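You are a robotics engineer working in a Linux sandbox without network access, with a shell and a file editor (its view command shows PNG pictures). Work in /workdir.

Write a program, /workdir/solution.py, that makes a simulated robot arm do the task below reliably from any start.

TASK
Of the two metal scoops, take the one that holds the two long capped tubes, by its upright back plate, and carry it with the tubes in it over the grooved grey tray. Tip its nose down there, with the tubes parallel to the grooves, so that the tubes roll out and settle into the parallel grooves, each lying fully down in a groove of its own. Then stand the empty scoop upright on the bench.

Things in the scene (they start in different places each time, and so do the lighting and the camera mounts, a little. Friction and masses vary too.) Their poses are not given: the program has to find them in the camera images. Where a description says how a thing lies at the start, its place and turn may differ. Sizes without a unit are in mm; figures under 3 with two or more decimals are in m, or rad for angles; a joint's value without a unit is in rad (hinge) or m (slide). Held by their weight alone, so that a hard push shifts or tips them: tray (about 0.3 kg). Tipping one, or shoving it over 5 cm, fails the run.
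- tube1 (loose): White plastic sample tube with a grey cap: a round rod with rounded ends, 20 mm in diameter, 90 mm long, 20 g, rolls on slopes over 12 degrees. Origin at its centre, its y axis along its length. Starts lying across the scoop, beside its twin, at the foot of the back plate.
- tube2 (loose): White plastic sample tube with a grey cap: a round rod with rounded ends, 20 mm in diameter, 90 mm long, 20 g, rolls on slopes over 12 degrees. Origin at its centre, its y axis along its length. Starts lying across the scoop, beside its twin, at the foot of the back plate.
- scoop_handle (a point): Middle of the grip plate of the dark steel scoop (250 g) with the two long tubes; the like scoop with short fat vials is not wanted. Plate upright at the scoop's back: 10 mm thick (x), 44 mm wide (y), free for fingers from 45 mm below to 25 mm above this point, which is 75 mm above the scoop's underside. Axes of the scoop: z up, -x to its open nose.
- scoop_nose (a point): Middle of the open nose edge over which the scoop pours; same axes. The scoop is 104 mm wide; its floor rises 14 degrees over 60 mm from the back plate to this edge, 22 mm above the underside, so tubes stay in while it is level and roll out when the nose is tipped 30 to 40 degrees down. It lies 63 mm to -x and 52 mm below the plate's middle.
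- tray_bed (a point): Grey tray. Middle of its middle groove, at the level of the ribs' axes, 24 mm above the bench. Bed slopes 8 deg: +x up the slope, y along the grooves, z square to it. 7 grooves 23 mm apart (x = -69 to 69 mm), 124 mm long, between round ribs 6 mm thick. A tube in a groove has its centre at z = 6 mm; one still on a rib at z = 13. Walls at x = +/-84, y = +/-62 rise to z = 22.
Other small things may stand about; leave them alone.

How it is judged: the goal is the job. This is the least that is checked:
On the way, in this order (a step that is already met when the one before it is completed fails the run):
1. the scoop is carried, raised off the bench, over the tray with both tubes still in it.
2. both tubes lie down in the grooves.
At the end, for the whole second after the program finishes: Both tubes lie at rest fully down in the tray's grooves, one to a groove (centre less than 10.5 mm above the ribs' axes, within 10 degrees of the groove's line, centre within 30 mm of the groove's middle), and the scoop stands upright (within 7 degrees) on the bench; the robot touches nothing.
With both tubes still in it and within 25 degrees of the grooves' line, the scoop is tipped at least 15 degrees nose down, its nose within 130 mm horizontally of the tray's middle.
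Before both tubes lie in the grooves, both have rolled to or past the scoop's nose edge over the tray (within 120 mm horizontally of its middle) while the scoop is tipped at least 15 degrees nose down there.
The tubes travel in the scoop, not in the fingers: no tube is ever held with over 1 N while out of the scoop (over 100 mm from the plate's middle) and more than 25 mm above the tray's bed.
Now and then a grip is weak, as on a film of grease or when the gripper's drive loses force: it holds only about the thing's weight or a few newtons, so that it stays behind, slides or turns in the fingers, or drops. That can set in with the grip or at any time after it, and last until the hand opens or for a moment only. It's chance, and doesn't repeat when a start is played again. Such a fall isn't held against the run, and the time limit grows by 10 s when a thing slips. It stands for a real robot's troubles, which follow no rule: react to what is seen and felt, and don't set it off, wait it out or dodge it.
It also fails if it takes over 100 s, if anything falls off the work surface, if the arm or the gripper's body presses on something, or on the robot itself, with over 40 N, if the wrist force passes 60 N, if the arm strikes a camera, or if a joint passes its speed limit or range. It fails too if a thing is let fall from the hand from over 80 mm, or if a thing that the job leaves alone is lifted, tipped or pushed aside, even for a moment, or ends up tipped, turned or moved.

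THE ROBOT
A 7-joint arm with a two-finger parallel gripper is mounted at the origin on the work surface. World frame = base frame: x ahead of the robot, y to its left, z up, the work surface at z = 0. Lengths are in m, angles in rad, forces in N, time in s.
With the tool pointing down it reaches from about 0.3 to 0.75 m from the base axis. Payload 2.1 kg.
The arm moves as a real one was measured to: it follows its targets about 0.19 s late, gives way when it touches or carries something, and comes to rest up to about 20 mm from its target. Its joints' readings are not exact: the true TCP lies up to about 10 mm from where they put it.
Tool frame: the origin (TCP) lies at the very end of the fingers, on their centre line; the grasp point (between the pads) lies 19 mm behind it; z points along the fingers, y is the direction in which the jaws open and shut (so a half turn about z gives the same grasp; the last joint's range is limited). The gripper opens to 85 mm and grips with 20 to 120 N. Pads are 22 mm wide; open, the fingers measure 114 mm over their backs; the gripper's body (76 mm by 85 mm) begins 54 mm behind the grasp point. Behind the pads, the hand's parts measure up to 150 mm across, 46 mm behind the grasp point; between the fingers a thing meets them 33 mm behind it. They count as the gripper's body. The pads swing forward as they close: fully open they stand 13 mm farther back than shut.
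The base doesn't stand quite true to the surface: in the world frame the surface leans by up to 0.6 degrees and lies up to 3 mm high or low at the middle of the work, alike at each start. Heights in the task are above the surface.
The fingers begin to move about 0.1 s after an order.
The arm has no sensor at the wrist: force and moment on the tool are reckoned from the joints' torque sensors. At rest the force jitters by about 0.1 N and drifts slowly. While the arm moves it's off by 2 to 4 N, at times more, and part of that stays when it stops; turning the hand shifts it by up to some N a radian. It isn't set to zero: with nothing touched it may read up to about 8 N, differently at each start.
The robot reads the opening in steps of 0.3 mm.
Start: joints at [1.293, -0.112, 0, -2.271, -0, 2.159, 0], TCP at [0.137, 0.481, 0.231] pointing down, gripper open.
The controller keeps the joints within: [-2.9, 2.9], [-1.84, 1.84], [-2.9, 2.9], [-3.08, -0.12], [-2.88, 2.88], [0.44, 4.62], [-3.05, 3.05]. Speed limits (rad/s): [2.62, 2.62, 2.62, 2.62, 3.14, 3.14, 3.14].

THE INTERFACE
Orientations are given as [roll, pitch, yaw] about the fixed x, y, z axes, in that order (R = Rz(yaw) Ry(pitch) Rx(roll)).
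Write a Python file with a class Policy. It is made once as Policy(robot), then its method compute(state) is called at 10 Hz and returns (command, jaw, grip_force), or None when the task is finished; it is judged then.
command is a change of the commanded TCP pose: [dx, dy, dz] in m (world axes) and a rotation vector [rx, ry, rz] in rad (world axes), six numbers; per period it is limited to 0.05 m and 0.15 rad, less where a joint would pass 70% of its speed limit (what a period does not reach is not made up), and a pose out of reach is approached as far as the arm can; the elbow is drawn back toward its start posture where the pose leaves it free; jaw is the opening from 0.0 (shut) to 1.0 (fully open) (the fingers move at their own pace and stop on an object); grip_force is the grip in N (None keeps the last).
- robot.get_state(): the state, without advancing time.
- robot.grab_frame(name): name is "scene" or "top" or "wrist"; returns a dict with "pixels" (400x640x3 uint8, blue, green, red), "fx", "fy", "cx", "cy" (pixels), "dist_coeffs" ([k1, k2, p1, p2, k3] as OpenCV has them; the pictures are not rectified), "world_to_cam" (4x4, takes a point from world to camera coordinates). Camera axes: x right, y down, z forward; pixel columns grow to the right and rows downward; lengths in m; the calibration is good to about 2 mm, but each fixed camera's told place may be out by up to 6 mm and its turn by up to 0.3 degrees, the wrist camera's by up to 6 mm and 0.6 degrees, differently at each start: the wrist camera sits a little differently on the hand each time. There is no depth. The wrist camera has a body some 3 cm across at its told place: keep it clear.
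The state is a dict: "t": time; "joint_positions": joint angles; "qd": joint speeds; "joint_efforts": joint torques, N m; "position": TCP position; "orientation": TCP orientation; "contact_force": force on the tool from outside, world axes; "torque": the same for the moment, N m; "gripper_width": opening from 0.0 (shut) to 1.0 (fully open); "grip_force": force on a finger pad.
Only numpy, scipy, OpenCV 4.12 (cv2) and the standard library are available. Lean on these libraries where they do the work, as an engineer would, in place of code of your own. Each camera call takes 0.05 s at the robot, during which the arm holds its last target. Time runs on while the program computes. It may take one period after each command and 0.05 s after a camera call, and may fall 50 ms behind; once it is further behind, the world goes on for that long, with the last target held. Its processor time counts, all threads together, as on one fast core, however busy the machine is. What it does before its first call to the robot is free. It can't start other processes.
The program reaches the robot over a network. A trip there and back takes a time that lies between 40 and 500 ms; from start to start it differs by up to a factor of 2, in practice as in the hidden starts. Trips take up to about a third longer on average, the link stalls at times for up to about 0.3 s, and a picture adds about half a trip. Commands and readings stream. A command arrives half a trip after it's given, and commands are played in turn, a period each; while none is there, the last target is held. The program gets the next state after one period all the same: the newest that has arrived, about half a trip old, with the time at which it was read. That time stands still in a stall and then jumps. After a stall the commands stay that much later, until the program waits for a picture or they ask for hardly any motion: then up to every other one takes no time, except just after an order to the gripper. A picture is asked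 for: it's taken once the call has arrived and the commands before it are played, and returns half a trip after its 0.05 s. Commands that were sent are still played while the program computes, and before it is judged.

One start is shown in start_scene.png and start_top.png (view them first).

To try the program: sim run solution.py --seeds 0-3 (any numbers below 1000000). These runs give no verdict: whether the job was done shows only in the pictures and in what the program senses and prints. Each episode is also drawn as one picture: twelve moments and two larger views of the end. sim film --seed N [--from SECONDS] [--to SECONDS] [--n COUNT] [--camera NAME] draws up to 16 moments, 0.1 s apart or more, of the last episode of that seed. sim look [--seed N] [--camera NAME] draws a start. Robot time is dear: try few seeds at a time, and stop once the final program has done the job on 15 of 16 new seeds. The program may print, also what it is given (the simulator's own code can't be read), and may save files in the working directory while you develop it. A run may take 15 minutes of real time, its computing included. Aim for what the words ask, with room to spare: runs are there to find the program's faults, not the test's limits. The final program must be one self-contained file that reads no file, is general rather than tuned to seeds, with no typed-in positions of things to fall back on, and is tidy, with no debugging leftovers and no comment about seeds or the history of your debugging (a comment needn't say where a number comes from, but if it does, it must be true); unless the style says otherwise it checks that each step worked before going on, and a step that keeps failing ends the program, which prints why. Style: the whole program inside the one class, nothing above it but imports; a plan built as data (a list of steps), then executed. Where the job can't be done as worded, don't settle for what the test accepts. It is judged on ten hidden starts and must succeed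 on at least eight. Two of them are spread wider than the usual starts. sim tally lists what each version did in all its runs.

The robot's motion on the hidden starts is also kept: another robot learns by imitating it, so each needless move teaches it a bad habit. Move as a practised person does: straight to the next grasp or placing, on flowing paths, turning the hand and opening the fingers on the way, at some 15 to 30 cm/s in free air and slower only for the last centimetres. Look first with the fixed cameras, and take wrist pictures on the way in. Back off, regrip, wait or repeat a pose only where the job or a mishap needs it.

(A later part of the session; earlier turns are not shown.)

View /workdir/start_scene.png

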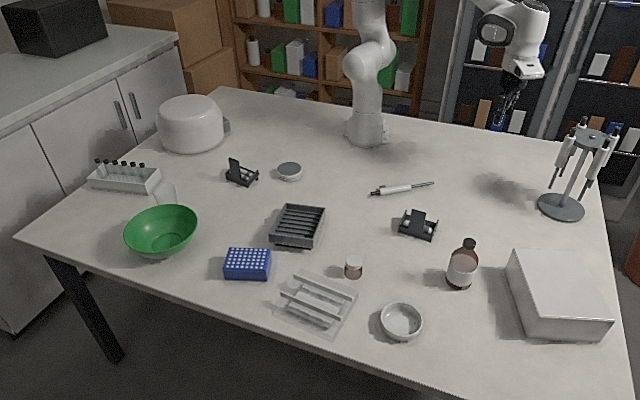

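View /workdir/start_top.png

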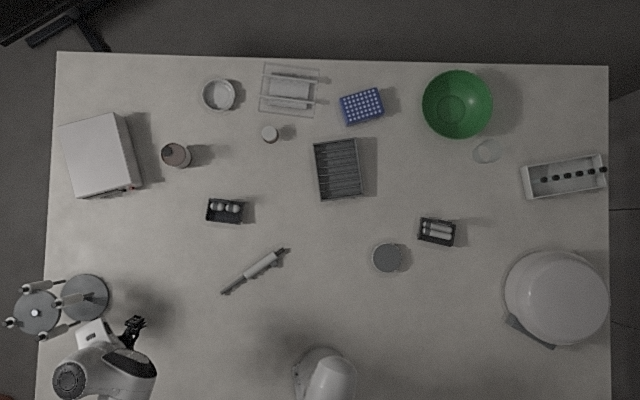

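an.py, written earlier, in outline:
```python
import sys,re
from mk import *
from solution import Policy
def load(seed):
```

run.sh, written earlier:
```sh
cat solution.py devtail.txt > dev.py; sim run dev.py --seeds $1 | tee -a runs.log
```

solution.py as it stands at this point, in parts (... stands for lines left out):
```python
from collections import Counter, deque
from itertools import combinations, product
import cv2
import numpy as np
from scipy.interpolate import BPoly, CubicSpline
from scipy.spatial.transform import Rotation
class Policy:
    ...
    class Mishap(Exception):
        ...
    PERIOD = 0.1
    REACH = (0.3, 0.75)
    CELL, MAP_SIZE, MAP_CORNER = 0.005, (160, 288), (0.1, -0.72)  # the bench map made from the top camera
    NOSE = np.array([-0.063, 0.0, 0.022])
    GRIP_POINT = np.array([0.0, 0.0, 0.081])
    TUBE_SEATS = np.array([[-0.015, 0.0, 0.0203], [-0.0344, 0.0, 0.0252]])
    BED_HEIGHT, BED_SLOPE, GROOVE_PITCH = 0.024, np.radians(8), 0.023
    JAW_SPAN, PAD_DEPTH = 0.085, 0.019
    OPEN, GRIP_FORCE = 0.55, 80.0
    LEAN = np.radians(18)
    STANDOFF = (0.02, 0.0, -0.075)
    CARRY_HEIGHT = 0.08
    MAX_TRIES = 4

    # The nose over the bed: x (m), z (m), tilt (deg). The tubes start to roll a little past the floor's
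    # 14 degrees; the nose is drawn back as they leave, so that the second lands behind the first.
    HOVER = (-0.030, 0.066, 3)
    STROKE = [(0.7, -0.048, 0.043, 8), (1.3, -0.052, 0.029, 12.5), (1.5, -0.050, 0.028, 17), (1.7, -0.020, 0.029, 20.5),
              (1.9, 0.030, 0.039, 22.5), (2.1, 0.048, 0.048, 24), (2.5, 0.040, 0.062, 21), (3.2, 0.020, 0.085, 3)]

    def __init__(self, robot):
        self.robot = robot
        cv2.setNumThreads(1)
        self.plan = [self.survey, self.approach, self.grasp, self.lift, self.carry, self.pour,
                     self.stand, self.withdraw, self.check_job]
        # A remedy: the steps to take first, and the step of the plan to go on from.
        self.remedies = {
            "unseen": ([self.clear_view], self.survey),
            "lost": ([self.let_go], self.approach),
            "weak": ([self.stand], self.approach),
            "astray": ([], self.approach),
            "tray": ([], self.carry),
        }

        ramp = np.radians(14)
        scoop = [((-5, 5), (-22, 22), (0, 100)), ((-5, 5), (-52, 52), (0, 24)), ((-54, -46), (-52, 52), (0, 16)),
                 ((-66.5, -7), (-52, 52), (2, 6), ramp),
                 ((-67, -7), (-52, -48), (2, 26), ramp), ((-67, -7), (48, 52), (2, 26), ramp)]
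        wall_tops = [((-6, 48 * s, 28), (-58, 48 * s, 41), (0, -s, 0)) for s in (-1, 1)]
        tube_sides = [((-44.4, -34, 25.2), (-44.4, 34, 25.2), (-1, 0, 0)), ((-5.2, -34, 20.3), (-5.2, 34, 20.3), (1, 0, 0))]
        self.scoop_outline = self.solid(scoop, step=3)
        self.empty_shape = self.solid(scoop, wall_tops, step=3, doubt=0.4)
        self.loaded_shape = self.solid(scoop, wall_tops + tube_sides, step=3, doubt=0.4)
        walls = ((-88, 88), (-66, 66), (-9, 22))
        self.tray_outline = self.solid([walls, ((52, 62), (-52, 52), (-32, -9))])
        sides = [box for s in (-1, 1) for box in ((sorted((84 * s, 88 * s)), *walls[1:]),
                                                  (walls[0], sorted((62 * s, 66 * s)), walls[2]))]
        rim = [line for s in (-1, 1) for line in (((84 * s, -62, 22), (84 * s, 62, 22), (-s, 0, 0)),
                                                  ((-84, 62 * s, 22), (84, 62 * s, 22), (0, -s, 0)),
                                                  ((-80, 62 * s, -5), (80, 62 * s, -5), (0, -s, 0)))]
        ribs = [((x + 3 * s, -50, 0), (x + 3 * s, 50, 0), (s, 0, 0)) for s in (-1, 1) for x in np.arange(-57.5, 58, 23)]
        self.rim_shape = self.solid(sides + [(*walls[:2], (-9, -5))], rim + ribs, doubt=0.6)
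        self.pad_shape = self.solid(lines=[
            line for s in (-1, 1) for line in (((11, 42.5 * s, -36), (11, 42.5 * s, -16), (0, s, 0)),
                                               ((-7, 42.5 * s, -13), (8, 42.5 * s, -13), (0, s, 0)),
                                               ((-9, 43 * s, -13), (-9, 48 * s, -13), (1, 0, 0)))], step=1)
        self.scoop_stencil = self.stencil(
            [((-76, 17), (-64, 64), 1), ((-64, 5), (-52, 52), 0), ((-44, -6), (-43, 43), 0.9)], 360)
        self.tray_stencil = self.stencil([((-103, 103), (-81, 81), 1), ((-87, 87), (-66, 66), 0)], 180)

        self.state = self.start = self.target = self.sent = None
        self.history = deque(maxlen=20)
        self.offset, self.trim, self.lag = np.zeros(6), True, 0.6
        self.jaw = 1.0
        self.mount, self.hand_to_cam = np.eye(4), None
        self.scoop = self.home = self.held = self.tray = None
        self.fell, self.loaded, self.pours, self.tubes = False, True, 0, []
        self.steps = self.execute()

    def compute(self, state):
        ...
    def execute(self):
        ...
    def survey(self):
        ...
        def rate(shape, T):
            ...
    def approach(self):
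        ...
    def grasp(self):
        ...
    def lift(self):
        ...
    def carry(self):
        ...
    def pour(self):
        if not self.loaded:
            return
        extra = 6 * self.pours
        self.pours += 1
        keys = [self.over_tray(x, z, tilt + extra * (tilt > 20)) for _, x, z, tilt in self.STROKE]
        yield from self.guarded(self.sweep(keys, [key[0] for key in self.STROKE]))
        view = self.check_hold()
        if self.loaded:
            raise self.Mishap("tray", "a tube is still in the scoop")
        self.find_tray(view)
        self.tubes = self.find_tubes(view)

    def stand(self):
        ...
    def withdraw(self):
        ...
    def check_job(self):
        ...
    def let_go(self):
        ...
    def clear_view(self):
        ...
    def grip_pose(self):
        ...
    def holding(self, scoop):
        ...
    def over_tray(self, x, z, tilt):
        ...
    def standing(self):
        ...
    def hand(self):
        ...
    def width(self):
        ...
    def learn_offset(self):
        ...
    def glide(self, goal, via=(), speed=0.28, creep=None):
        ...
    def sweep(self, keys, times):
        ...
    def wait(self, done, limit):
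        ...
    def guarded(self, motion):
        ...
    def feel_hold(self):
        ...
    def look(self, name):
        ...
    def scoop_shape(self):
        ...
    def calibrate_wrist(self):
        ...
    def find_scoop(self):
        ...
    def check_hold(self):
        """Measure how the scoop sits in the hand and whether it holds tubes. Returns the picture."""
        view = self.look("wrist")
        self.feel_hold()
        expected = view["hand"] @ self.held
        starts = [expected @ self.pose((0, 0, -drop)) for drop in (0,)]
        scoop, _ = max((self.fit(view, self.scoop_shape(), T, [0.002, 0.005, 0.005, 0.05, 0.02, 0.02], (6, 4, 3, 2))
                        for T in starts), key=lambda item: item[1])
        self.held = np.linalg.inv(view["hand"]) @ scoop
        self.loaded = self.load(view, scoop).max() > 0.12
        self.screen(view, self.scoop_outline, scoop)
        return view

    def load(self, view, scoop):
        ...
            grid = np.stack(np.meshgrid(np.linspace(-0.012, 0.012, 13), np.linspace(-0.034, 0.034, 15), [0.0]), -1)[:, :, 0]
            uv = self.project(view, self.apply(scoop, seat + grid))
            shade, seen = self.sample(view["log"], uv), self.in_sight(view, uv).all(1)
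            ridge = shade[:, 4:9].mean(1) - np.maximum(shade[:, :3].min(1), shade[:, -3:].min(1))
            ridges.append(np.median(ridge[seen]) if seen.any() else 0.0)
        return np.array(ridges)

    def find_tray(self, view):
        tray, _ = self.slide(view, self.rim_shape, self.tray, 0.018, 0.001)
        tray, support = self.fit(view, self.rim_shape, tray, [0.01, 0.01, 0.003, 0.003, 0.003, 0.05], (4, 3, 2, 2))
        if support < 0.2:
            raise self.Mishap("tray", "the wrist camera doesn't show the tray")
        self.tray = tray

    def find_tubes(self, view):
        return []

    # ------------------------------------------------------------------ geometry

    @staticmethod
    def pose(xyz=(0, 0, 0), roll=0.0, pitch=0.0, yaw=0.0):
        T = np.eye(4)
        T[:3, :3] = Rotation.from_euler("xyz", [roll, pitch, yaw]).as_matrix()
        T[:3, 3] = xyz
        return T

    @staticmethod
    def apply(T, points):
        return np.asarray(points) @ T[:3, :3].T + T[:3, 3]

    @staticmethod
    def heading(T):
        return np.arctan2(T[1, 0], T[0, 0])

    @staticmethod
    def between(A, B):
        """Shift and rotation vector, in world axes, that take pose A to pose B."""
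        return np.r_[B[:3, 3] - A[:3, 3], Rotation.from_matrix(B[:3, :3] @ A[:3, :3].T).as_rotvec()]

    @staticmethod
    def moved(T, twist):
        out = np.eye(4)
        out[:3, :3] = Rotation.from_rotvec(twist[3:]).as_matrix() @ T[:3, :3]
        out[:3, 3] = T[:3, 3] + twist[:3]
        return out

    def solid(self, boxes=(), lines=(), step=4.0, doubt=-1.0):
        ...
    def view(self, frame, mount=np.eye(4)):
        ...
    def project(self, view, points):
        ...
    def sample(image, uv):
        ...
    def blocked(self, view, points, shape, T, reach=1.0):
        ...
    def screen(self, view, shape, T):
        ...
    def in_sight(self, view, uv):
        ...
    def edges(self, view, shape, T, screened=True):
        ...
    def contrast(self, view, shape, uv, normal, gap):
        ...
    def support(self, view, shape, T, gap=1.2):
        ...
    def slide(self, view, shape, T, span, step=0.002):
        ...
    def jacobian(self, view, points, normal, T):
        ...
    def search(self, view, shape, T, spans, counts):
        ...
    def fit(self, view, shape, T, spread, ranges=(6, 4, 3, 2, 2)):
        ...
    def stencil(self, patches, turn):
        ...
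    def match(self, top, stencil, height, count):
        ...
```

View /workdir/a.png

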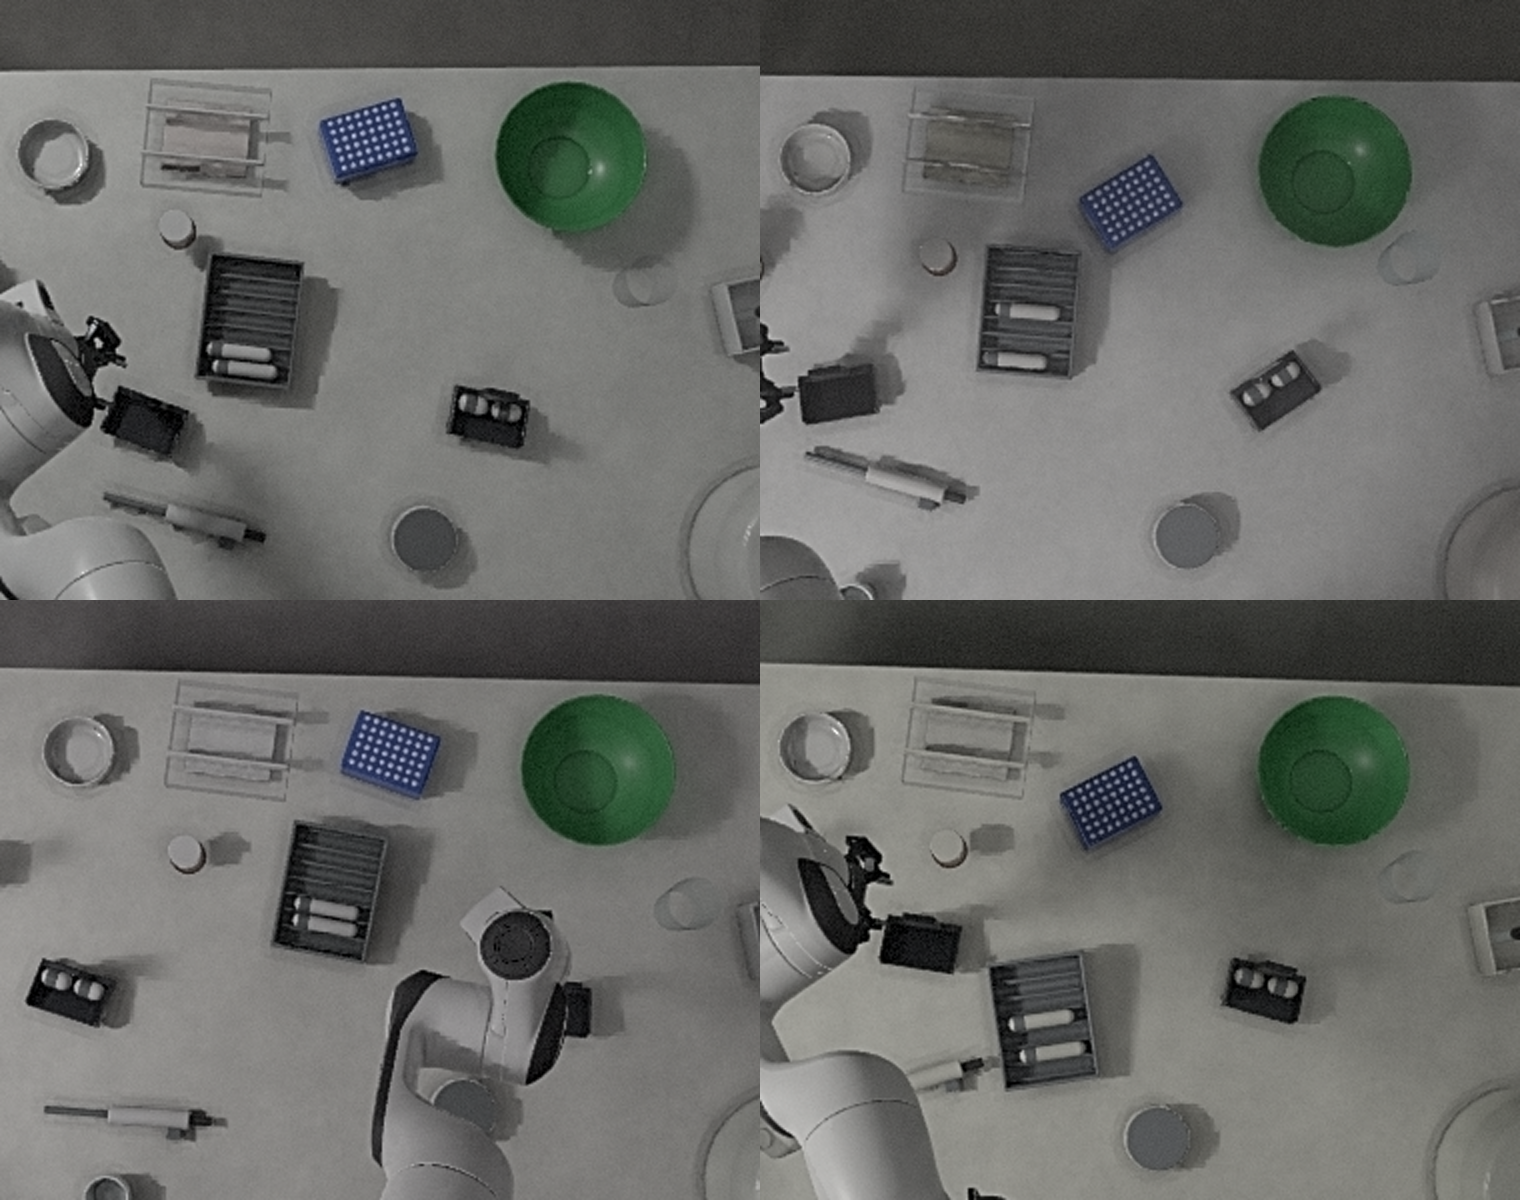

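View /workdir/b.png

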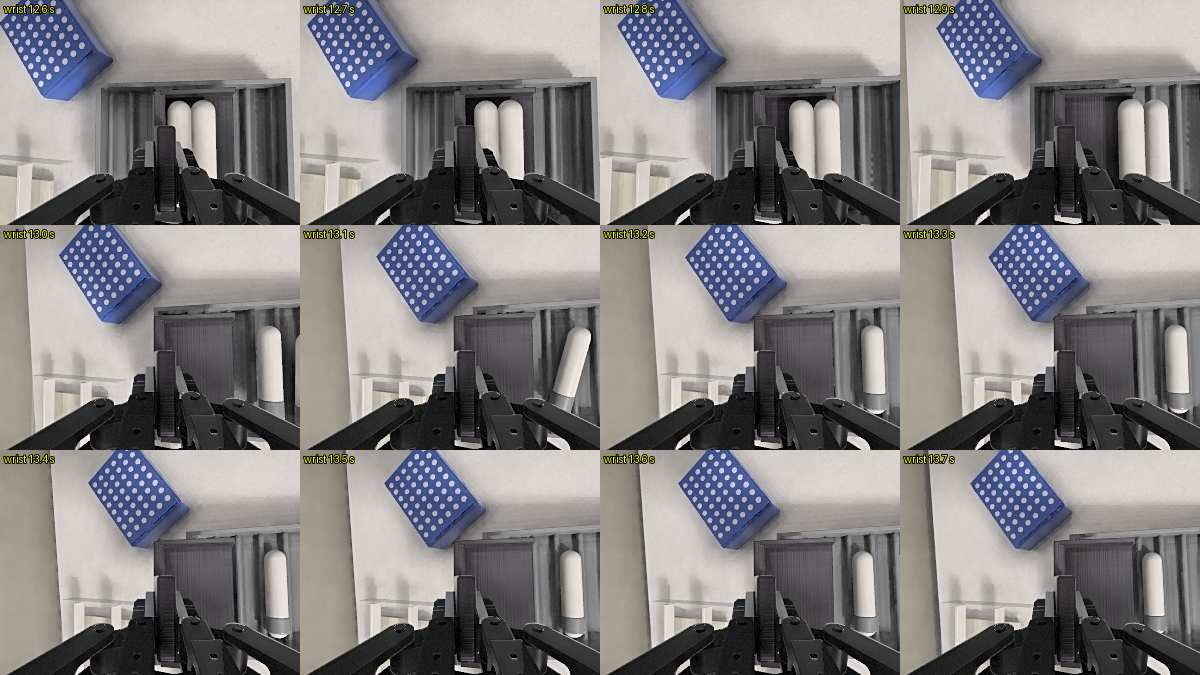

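```bash
cd /workdir; python3 - <<'E'
s=open('body.txt').read()
a=s.index('    def find_tray')
s=s[:a]+'''    def find_tray(self, view):
        tray, score = self.search(view, self.rim_shape, self.tray, [0.016, 0.016, 0.009, 0, 0, 0.025], [27, 23, 11, 1, 1, 5])
        if score < 0.1:
            raise self.Mishap("tray", "the wrist camera doesn't show the tray")
        self.tray, _ = self.fit(view, self.rim_shape, tray, [0.002, 0.002, 0.002, 0.003, 0.003, 0.01], (2, 2))

    def find_tubes(self, view, tray):
        """Up to two tubes seen in the tray, as (x, y, turn from the grooves' line) on the bed."""
        cell = 0.0015
        xs, ys = np.arange(-64, 65) * cell, np.arange(-48, 49) * cell
        uv = self.project(view, self.apply(tray, np.stack(np.meshgrid(xs, ys, [0.007], indexing="ij"), -1)[:, :, 0]))
        slope = np.array(np.gradient(cv2.GaussianBlur(self.sample(view["log"], uv), (0, 0), 0.8)))
        slope *= self.in_sight(view, uv) / (np.linalg.norm(slope, axis=0) + 0.04)
        u, v = np.mgrid[-34:35, -34:35] * cell
        turns, scores = np.radians(np.arange(-40, 41, 4)), []
        for turn in turns:
            axis = np.array([-np.sin(turn), np.cos(turn)])
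            along = u * axis[0] + v * axis[1]
            outward = np.array([u, v]) - axis[:, None, None] * np.clip(along, -0.035, 0.035)
            radius = np.linalg.norm(outward, axis=0) + 1e-9
            # The round ends weigh more: ribs and grooves have none.
            outline = np.exp(-((radius - 0.010) / 0.0015) ** 2) * np.where(np.abs(along) > 0.037, 2.5, 1)
            kernel = (-outward / radius * outline / outline.sum()).astype(np.float32)
            scores.append(sum(cv2.filter2D(g, -1, k, borderType=cv2.BORDER_CONSTANT) for g, k in zip(slope, kernel)))
        turn, score = turns[np.argmax(scores, 0)], np.max(scores, 0)
        score[np.abs(xs) > 0.075] = score[:, np.abs(ys) > 0.026] = 0
        tubes = []
        for _ in range(2):
            i, j = np.unravel_index(score.argmax(), score.shape)
            if score[i, j] > 0.0:
                tubes.append((xs[i], ys[j], turn[i, j], score[i, j]))
            score[np.abs(xs - xs[i]) < 0.016] = 0
        return tubes

'''
s=s.replace('''        starts = [expected @ self.pose((0, 0, -drop)) for drop in (0,)]
        scoop, _ = max((self.fit(view, self.scoop_shape(), T, [0.002, 0.005, 0.005, 0.05, 0.02, 0.02], (6, 4, 3, 2))
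                        for T in starts), key=lambda item: item[1])
''','''        scoop, _ = self.fit(view, self.scoop_shape(), expected, [0.002, 0.005, 0.005, 0.03, 0.02, 0.02], (6, 4, 3, 2))
''').replace("self.find_tubes(view)","self.find_tubes(view, self.tray)")
open('body.txt','w').write(s)
s=open('head.txt').read()
a=s.index('    STROKE');b=s.index('\n    def __init__')
s=s[:a]+'''    STROKE = [(0.7, -0.045, 0.044, 8), (1.3, -0.049, 0.031, 12.5), (1.5, -0.040, 0.029, 17), (1.7, -0.002, 0.029, 20.5),
              (1.9, 0.040, 0.036, 22.5), (2.1, 0.052, 0.047, 24), (2.4, 0.048, 0.064, 20), (3.0, 0.040, 0.088, 5)]
'''+s[b:]
open('head.txt','w').write(s)
E
cat head.txt shapes.txt body.txt vis.txt > solution.py
cat > t5.py <<'E'
from an import *
for seed in (5,6,7,8):
  L,F,fits=load(seed);x=[x for x in fits if x[1]=='rim_shape'][-1]
  v=getview(L,F,fits,x[0],1);s.tray=x[3];s.find_tray(v);t=time.time();print(seed,np.array(s.find_tubes(v,s.tray))*[1e3,1e3,57.3,1],time.time()-t)
  x=[x for x in fits if x[1]=='rim_shape'][0];v=getview(L,F,fits,x[0],1);print('  empty',np.array(s.find_tubes(v,s.tray))[:,3], np.array(s.find_tubes(s.view(F[0][2]),L[0]['tray']))[:,3])
E
python3 t5.py; sed -i 's/print("tubes", .*/print("tubes", np.round(np.array(self.tubes)*[1e3,1e3,57.3,1],2).tolist()); top=self.look("top"); T,q=self.fit(top,self.tray_outline,self.slide(top,self.tray_outline,self.tray,.024)[0],[0.01, 0.01, 1e-4, 1e-4, 1e-4, 0.01],(3,2)); print("top",q,np.round(np.array(self.find_tubes(top,T))*[1e3,1e3,57.3,1],2).tolist())/' body.txt; cat head.txt shapes.txt body.txt vis.txt > solution.py; sh run.sh 9-16 | grep -v drawn | tr '\n' ' ' | sed 's/seed/\nseed/g; s/(forces[^)]*)//g; s/  */ /g'; python3 an.py n 9 10 11 12 13 14 15 16 | cut -c1-150
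```

View /workdir/a.png

```text
5 [[-69.    -4.5    0.     0.49]
 [-45.     7.5    0.     0.4 ]] 0.10235857963562012
  empty [0.33 0.29] [0.39 0.36]
6 [[-69.    13.5    0.     0.53]
 [-37.5  -12.     0.     0.49]] 0.07845330238342285
  empty [0.28 0.23] [0.28 0.27]
7 [[-48.    -3.     0.     0.53]
 [-22.5   -1.5    0.     0.32]] 0.08027482032775879
  empty [0.25 0.21] [0.33 0.33]
8 [[-48.    -6.     0.     0.55]
 [-16.5  -21.     0.     0.27]] 0.0966486930847168
  empty [0.25 0.24] [0.27 0.27]

seed 9: ran (9.34 s, 0.86 s of it while the program computed) peaks : {'wrist_N': 0.44, 'joint_speed': 0.02} printed: load [ 0.32 -0.66] [ 0.472 -0.365 -0. ] 1.8 s, survey: the fixed cameras don't show the scoop load [ 0.35 -0.68] [ 0.471 -0.366 -0. ] 3.8 s, survey: the fixed cameras don't show the scoop load [ 0.34 -0.69] [ 0.472 -0.366 -0. ] 5.7 s, survey: the fixed cameras don't show the scoop load [ 0.32 -0.67] [ 0.472 -0.365 -0. ] 7.6 s, survey: the fixed cameras don't show the scoop Giving up: the fixed cameras don't show the scoop LOG 00922 
seed 10: ran (22.02 s, 0.55 s of it while the program computed) peaks : {'wrist_N': 4.55, 'joint_speed': 0.33} printed: load [0.18 0.35] [ 0.602 -0.158 -0. ] load [-0.11 -0.41] [0.509 0.293 0. ] load [ 0. -0.16] [0.563 0.038 0. ] load [0.1 0.35] [ 0.621 -0.16 0.072] load [0.35 0.4 ] [0.621 0.014 0.071] load [-0.03 0.01] [ 0.691 -0. 0.111] tubes [[-3.0, -24.0, -4.0, 0.5], [-25.5, 3.0, 0.0, 0.48]] top 0.32773244 [[-24.0, 10.5, 0.0, 0.64], [1.5, 4.5, 0.0, 0.5]] LOG 78380 
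seed 11: ran (20.65 s, 0.45 s of it while the program computed) peaks : {'wrist_N': 3.46, 'joint_speed': 0.39} printed: load [0.26 0.31] [ 0.564 0.315 -0. ] load [ 0.32 -0.43] [ 0.57 -0.306 -0. ] load [0.4 0.45] [0.581 0.316 0.083] load [0.41 0.44] [ 0.561 -0.086 0.071] load [-0.08 -0.01] [ 0.628 -0.105 0.109] tubes [[-24.0, 6.0, 0.0, 0.53], [-70.5, 16.5, 0.0, 0.45]] top 0.9057295 [[-22.5, 6.0, 0.0, 0.72], [-67.5, 16.5, 0.0, 0.71]] LOG 15088 
seed 12: ran (23.37 s, 0.48 s of it while the program computed) peaks : {'wrist_N': 7.22, 'joint_speed': 0.27} printed: load [0.11 0.37] [ 0.586 -0.29 -0. ] load [0.31 0.5 ] [ 0.602 -0.304 0.071] load [0.33 0.44] [0.545 0.036 0.069] load [-0.11 -0.19] [0.612 0.023 0.108] tubes [[-69.0, 4.5, 0.0, 0.55], [-1.5, 1.5, 0.0, 0.42]] top 0.43170595 [[6.0, 6.0, 0.0, 0.79], [-63.0, 10.5, 0.0, 0.78]] LOG 07460 
seed 13: ran (21.18 s, 0.48 s of it while the program computed) peaks : {'wrist_N': 4.2, 'joint_speed': 0.27} printed: load [0.15 0.27] [ 0.647 -0.216 -0. ] load [0.29 0.39] [ 0.652 -0.225 0.062] load [0.12 0.38] [0.608 0.127 0.077] load [-0.13 -0.03] [0.68 0.107 0.114] tubes [[-24.0, -9.0, 0.0, 0.49], [-1.5, -12.0, 0.0, 0.35]] top 0.53127056 [[-21.0, -4.5, 0.0, 0.68], [4.5, -9.0, 0.0, 0.65]] LOG 02636 
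seed 14: ran (20.92 s, 0.47 s of it while the program computed) peaks : {'wrist_N': 3.73, 'joint_speed': 0.3} printed: load [ 0.29 -0.71] [ 0.523 -0.325 -0. ] load [0.18 0.41] [ 0.466 0.416 -0. ] load [0.26 0.26] [0.483 0.413 0.08 ] load [0.26 0.32] [0.63 0.017 0.078] load [-0.05 -0.11] [0.702 0.037 0.109] tubes [[-24.0, 0.0, 0.0, 0.52], [1.5, -6.0, -4.0, 0.31]] top 0.46573856 [[-19.5, 6.0, 0.0, 0.77], [6.0, -1.5, 0.0, 0.71]] LOG 32049 
seed 15: ran (20.52 s, 0.53 s of it while the program computed) peaks : {'wrist_N': 10.57, 'joint_speed': 0.27} printed: load [0.18 0.41] [0.473 0.211 0. ] load [ 0.28 -0.15] [ 0.506 -0.231 -0. ] load [0.32 0.38] [0.488 0.208 0.076] load [0.29 0.4 ] [0.482 0.022 0.077] load [-0.06 -0.09] [ 0.55 -0.005 0.116] tubes [[-46.5, -10.5, 0.0, 0.62], [-3.0, -6.0, 0.0, 0.42]] top 0.5552571 [[4.5, -3.0, 0.0, 0.71], [-42.0, -6.0, 0.0, 0.7]] LOG 70640 
seed 16: ran (19.64 s, 0.47 s of it while the program computed) peaks : {'wrist_N': 5.71, 'joint_speed': 0.32} printed: load [0.29 0.34] [ 0.475 -0.199 -0. ] load [0.37 0.33] [ 0.491 -0.197 0.072] load [0.36 0.39] [0.493 0.018 0.074] 12.1 s, carry: the wrist camera doesn't show the tray load [0.36 0.4 ] [0.493 0.019 0.071] 12.9 s, carry: the wrist camera doesn't show the tray load [0.36 0.4 ] [0.493 0.02 0.071] 13.8 s, carry: the wrist camera doesn't show the tray load [0.36 0.4 ] [0.493 0.021 0.072] 14.7 s, carry: the wrist camera doesn't show the tray Giving up: the wrist camera doesn't show the tray LOG 70222 8 run seed 9 lag 0.8355333333333332
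seed 10 lag 0.6633333333333333
  approach/glide loaded_shape 0.86 [ 608.78 -163.02    3.32    0.2    -0.43   24.82] inhand [  -6.92   18.22  148.74 -161.86    1.16   88.57]
  lift/guarded loaded_shape 0.93 [ 620.77 -159.67   71.7    -0.2    -1.61   24.91] inhand [  23.84   -0.36   59.48 -162.34    0.37   89.74]
  carry/guarded loaded_shape 0.61 [620.64  13.78  70.79  -0.87  -3.86  -8.96] inhand [  25.87    0.18   65.18 -163.12    0.89   89.64]
  carry/guarded rim_shape 0.58 [603.76  21.78  27.65  -0.2   -8.   -11.51] inhand [  43.52  -20.12  103.74 -162.55    4.06   93.32]
  pour/guarded loaded_shape 0.50 [691.45  -0.48 111.19  -0.46  -9.79 -12.74] inhand [  25.69    0.07   65.49 -163.19    0.54   89.88]
  pour/guarded rim_shape 0.59 [605.79  20.71  31.74  -0.3   -7.98 -10.97] inhand [  45.97  -99.84  126.35 -162.75   -0.66   87.66]
  withdraw/glide empty_shape 0.80 [ 605.44 -158.29    2.96   -0.      0.02   24.4 ] inhand [  17.53  -15.97  130.27 -162.37   -1.57   92.13]
seed 11 lag 0.5966666666666667
  approach/glide loaded_shape 0.85 [582.42 311.69   6.9    0.15  -0.24 -34.28] inhand [  19.07   14.03  131.01 -162.23   -0.94   89.55]
  lift/guarded loaded_shape 0.89 [580.81 316.28  82.79   1.32   0.75 -34.2 ] inhand [  24.21   -1.1    57.47 -161.76   -0.68   89.66]
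  carry/guarded loaded_shape 0.61 [560.52 -85.98  71.4    0.13  -2.07 -16.63] inhand [  27.21   -1.46   59.49 -161.8    -0.64   89.61]
  carry/guarded rim_shape 0.61 [542.26 -79.54  28.79   0.    -8.   -15.86] inhand [  40.95  -22.86   98.78 -161.81    5.23   90.72]
  pour/guarded loaded_shape 0.73 [ 628.29 -105.31  108.86    0.48   -9.54  -16.48] inhand [  27.65   -1.37   59.03 -161.55   -0.88   89.38]
  pour/guarded rim_shape 0.68 [541.03 -80.3   27.9    0.    -8.   -15.97] inhand [  45.78 -105.45  119.32 -161.93   -2.19   88.43]
  withdraw/glide empty_shape 0.88 [581.95 304.23   7.54   0.07   0.02 -35.38] inhand [   3.07   -0.78  136.4  -162.54   -0.64   89.69]
seed 12 lag 0.7189333333333333
  approach/glide loaded_shape 0.85 [ 589.71 -302.41    3.62    0.23   -0.55  -11.95] inhand [  -1.46   24.02  145.56 -161.19    0.88   89.56]
  lift/guarded loaded_shape 0.95 [ 601.71 -304.15   71.25    0.89   -0.93  -12.27] inhand [  21.48   -0.42   60.89 -161.66   -0.41   90.16]
  carry/guarded loaded_shape 0.63 [545.19  36.24  68.63   1.    -2.01 -10.24] inhand [  23.67   -0.22   63.55 -161.55   -0.56   90.27]
  carry/guarded rim_shape 0.70 [525.51  41.41  27.55  -0.08  -8.02 -10.61] inhand [  37.38  -22.23  101.34 -162.58    5.06   92.42]
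  pour/guarded loaded_shape 0.80 [612.32  22.86 107.85   0.11 -10.22 -11.4 ] inhand [  23.84    0.02   63.79 -161.6    -0.37   90.32]
  pour/guarded rim_shape 0.52 [526.4   40.72  28.37  -0.09  -8.   -10.81] inhand [  44.56 -100.71  122.46 -161.68   -2.29   89.07]
  withdraw/glide empty_shape 0.84 [ 587.82 -301.28    3.32   -0.01   -0.06  -10.41] inhand [  10.57  -19.35  129.97 -161.86   -1.02   90.54]
seed 13 lag 0.6355999999999999
  approach/glide loaded_shape 0.85 [ 644.82 -226.42    5.62    0.07   -0.22  -17.35] inhand [   2.04   18.17  143.09 -161.1     0.52   89.48]
  lift/guarded loaded_shape 0.92 [ 652.33 -225.36   62.26   -0.09   -0.76  -16.81] inhand [  22.79   -1.07   58.64 -162.6    -0.17   89.98]
  carry/guarded loaded_shape 0.69 [607.59 127.21  76.76   0.53  -1.25  -7.56] inhand [  22.42   -1.08   57.43 -162.78   -1.46   89.84]
  carry/guarded rim_shape 0.61 [591.34 123.94  30.57  -0.01  -8.    -7.98] inhand [  30.39  -18.94  102.44 -163.27    4.88   92.18]
  pour/guarded loaded_shape 0.68 [679.75 106.67 113.95  -0.1   -9.77  -8.64] inhand [  22.21   -0.96   55.94 -162.68   -1.64   89.84]
  pour/guarded rim_shape 0.48 [593.27 123.59  36.63  -0.01  -7.99  -7.94] inhand [  43.83 -102.5   110.39 -162.43   -3.13   88.64]
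  withdraw/glide empty_shape 0.90 [ 640.17 -227.77    4.75   -0.01    0.02  -15.69] inhand [   0.47  -12.62  128.68 -163.22   -0.93   89.99]
seed 14 lag 0.6022666666666666
  approach/glide loaded_shape 0.59 [480.16 407.41   1.88  -0.07   0.18  12.2 ] inhand [  -3.8    24.36  141.3  -163.38    0.91   86.49]
  lift/guarded loaded_shape 0.86 [482.92 412.63  80.06   0.37  -0.11  12.6 ] inhand [  22.48   -0.66   53.73 -162.43   -0.55   89.5 ]
  carry/guarded loaded_shape 0.72 [630.06  17.02  77.58  -0.05  -2.23  12.57] inhand [  22.08   -0.67   51.8  -162.51   -1.     89.57]
  carry/guarded rim_shape 0.64 [616.5   15.75  29.19  -0.01  -8.    12.88] inhand [  38.    -16.96   96.61 -162.39    4.59   91.02]
  pour/guarded loaded_shape 0.68 [701.74  36.87 109.39   0.18  -9.27  11.73] inhand [  22.58   -0.69   53.62 -162.18   -1.05   89.59]
  pour/guarded rim_shape 0.45 [616.71  14.22  28.8   -0.01  -7.99  12.74] inhand [  37.01 -101.65  115.57 -162.18   -1.96   88.25]
  withdraw/glide empty_shape 0.53 [475.79 397.98  -1.74   0.05   0.02  13.92] inhand [   0.09  -15.29  133.86 -161.98   -0.84   86.96]
seed 15 lag 0.6855333333333333
  approach/glide loaded_shape 0.79 [485.1  204.96   5.85   0.16  -0.78 -12.64] inhand [   8.16   24.24  129.01 -161.83    1.81   88.77]
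  lift/guarded loaded_shape 0.90 [488.1  208.31  75.57   1.24  -0.66 -12.23] inhand [  22.33   -0.57   59.43 -161.5    -0.01   89.81]
  carry/guarded loaded_shape 0.66 [482.32  21.99  76.89  -0.43  -2.13 -16.01] inhand [  21.98   -0.26   57.68 -161.28    0.19   90.11]
  carry/guarded rim_shape 0.49 [462.39  19.46  32.89  -0.    -8.   -15.39] inhand [  28.73  -20.19  101.23 -160.72    5.93   91.47]
  pour/guarded loaded_shape 0.62 [550.37  -5.41 116.03   0.79 -10.03 -15.77] inhand [  21.71   -0.43   54.76 -161.2     0.24   89.63]
  pour/guarded rim_shape 0.45 [464.86  17.14  30.53  -0.    -7.98 -15.43] inhand [  40.85 -102.23  121.1  -161.94   -1.6    88.68]
  withdraw/glide empty_shape 0.77 [484.34 197.98  -2.04   0.08   0.37 -13.16] inhand [  -0.5   -10.08  135.7  -161.97   -1.35   89.68]
seed 16 lag 0.7466666666666666
  approach/glide loaded_shape 0.79 [ 481.62 -195.22    2.77    0.35   -0.32   38.79] inhand [ -10.11   13.42  149.55 -162.69   -0.28   88.06]
  lift/guarded loaded_shape 0.88 [ 490.69 -196.54   71.89   -0.64   -0.41   38.48] inhand [  24.32   -0.6    60.72 -162.08   -0.29   90.01]
  carry/guarded loaded_shape 0.59 [493.44  17.72  73.64   1.3   -2.41  83.47] inhand [  24.3    -0.65   60.78 -161.97   -0.11   89.98]
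  carry/guarded loaded_shape 0.58 [492.63  19.45  71.48   0.87  -2.23  85.25] inhand [  24.31   -0.84   61.24 -162.14   -0.17   89.93]
  carry/guarded loaded_shape 0.58 [493.12  20.12  71.44   0.47  -2.28  85.41] inhand [  24.29   -0.86   61.26 -162.35   -0.15   89.83]
  carry/guarded loaded_shape 0.57 [493.13  20.66  71.55   0.32  -2.48  85.44] inhand [  24.17   -0.8    61.1  -162.52   -0.     89.88]
```

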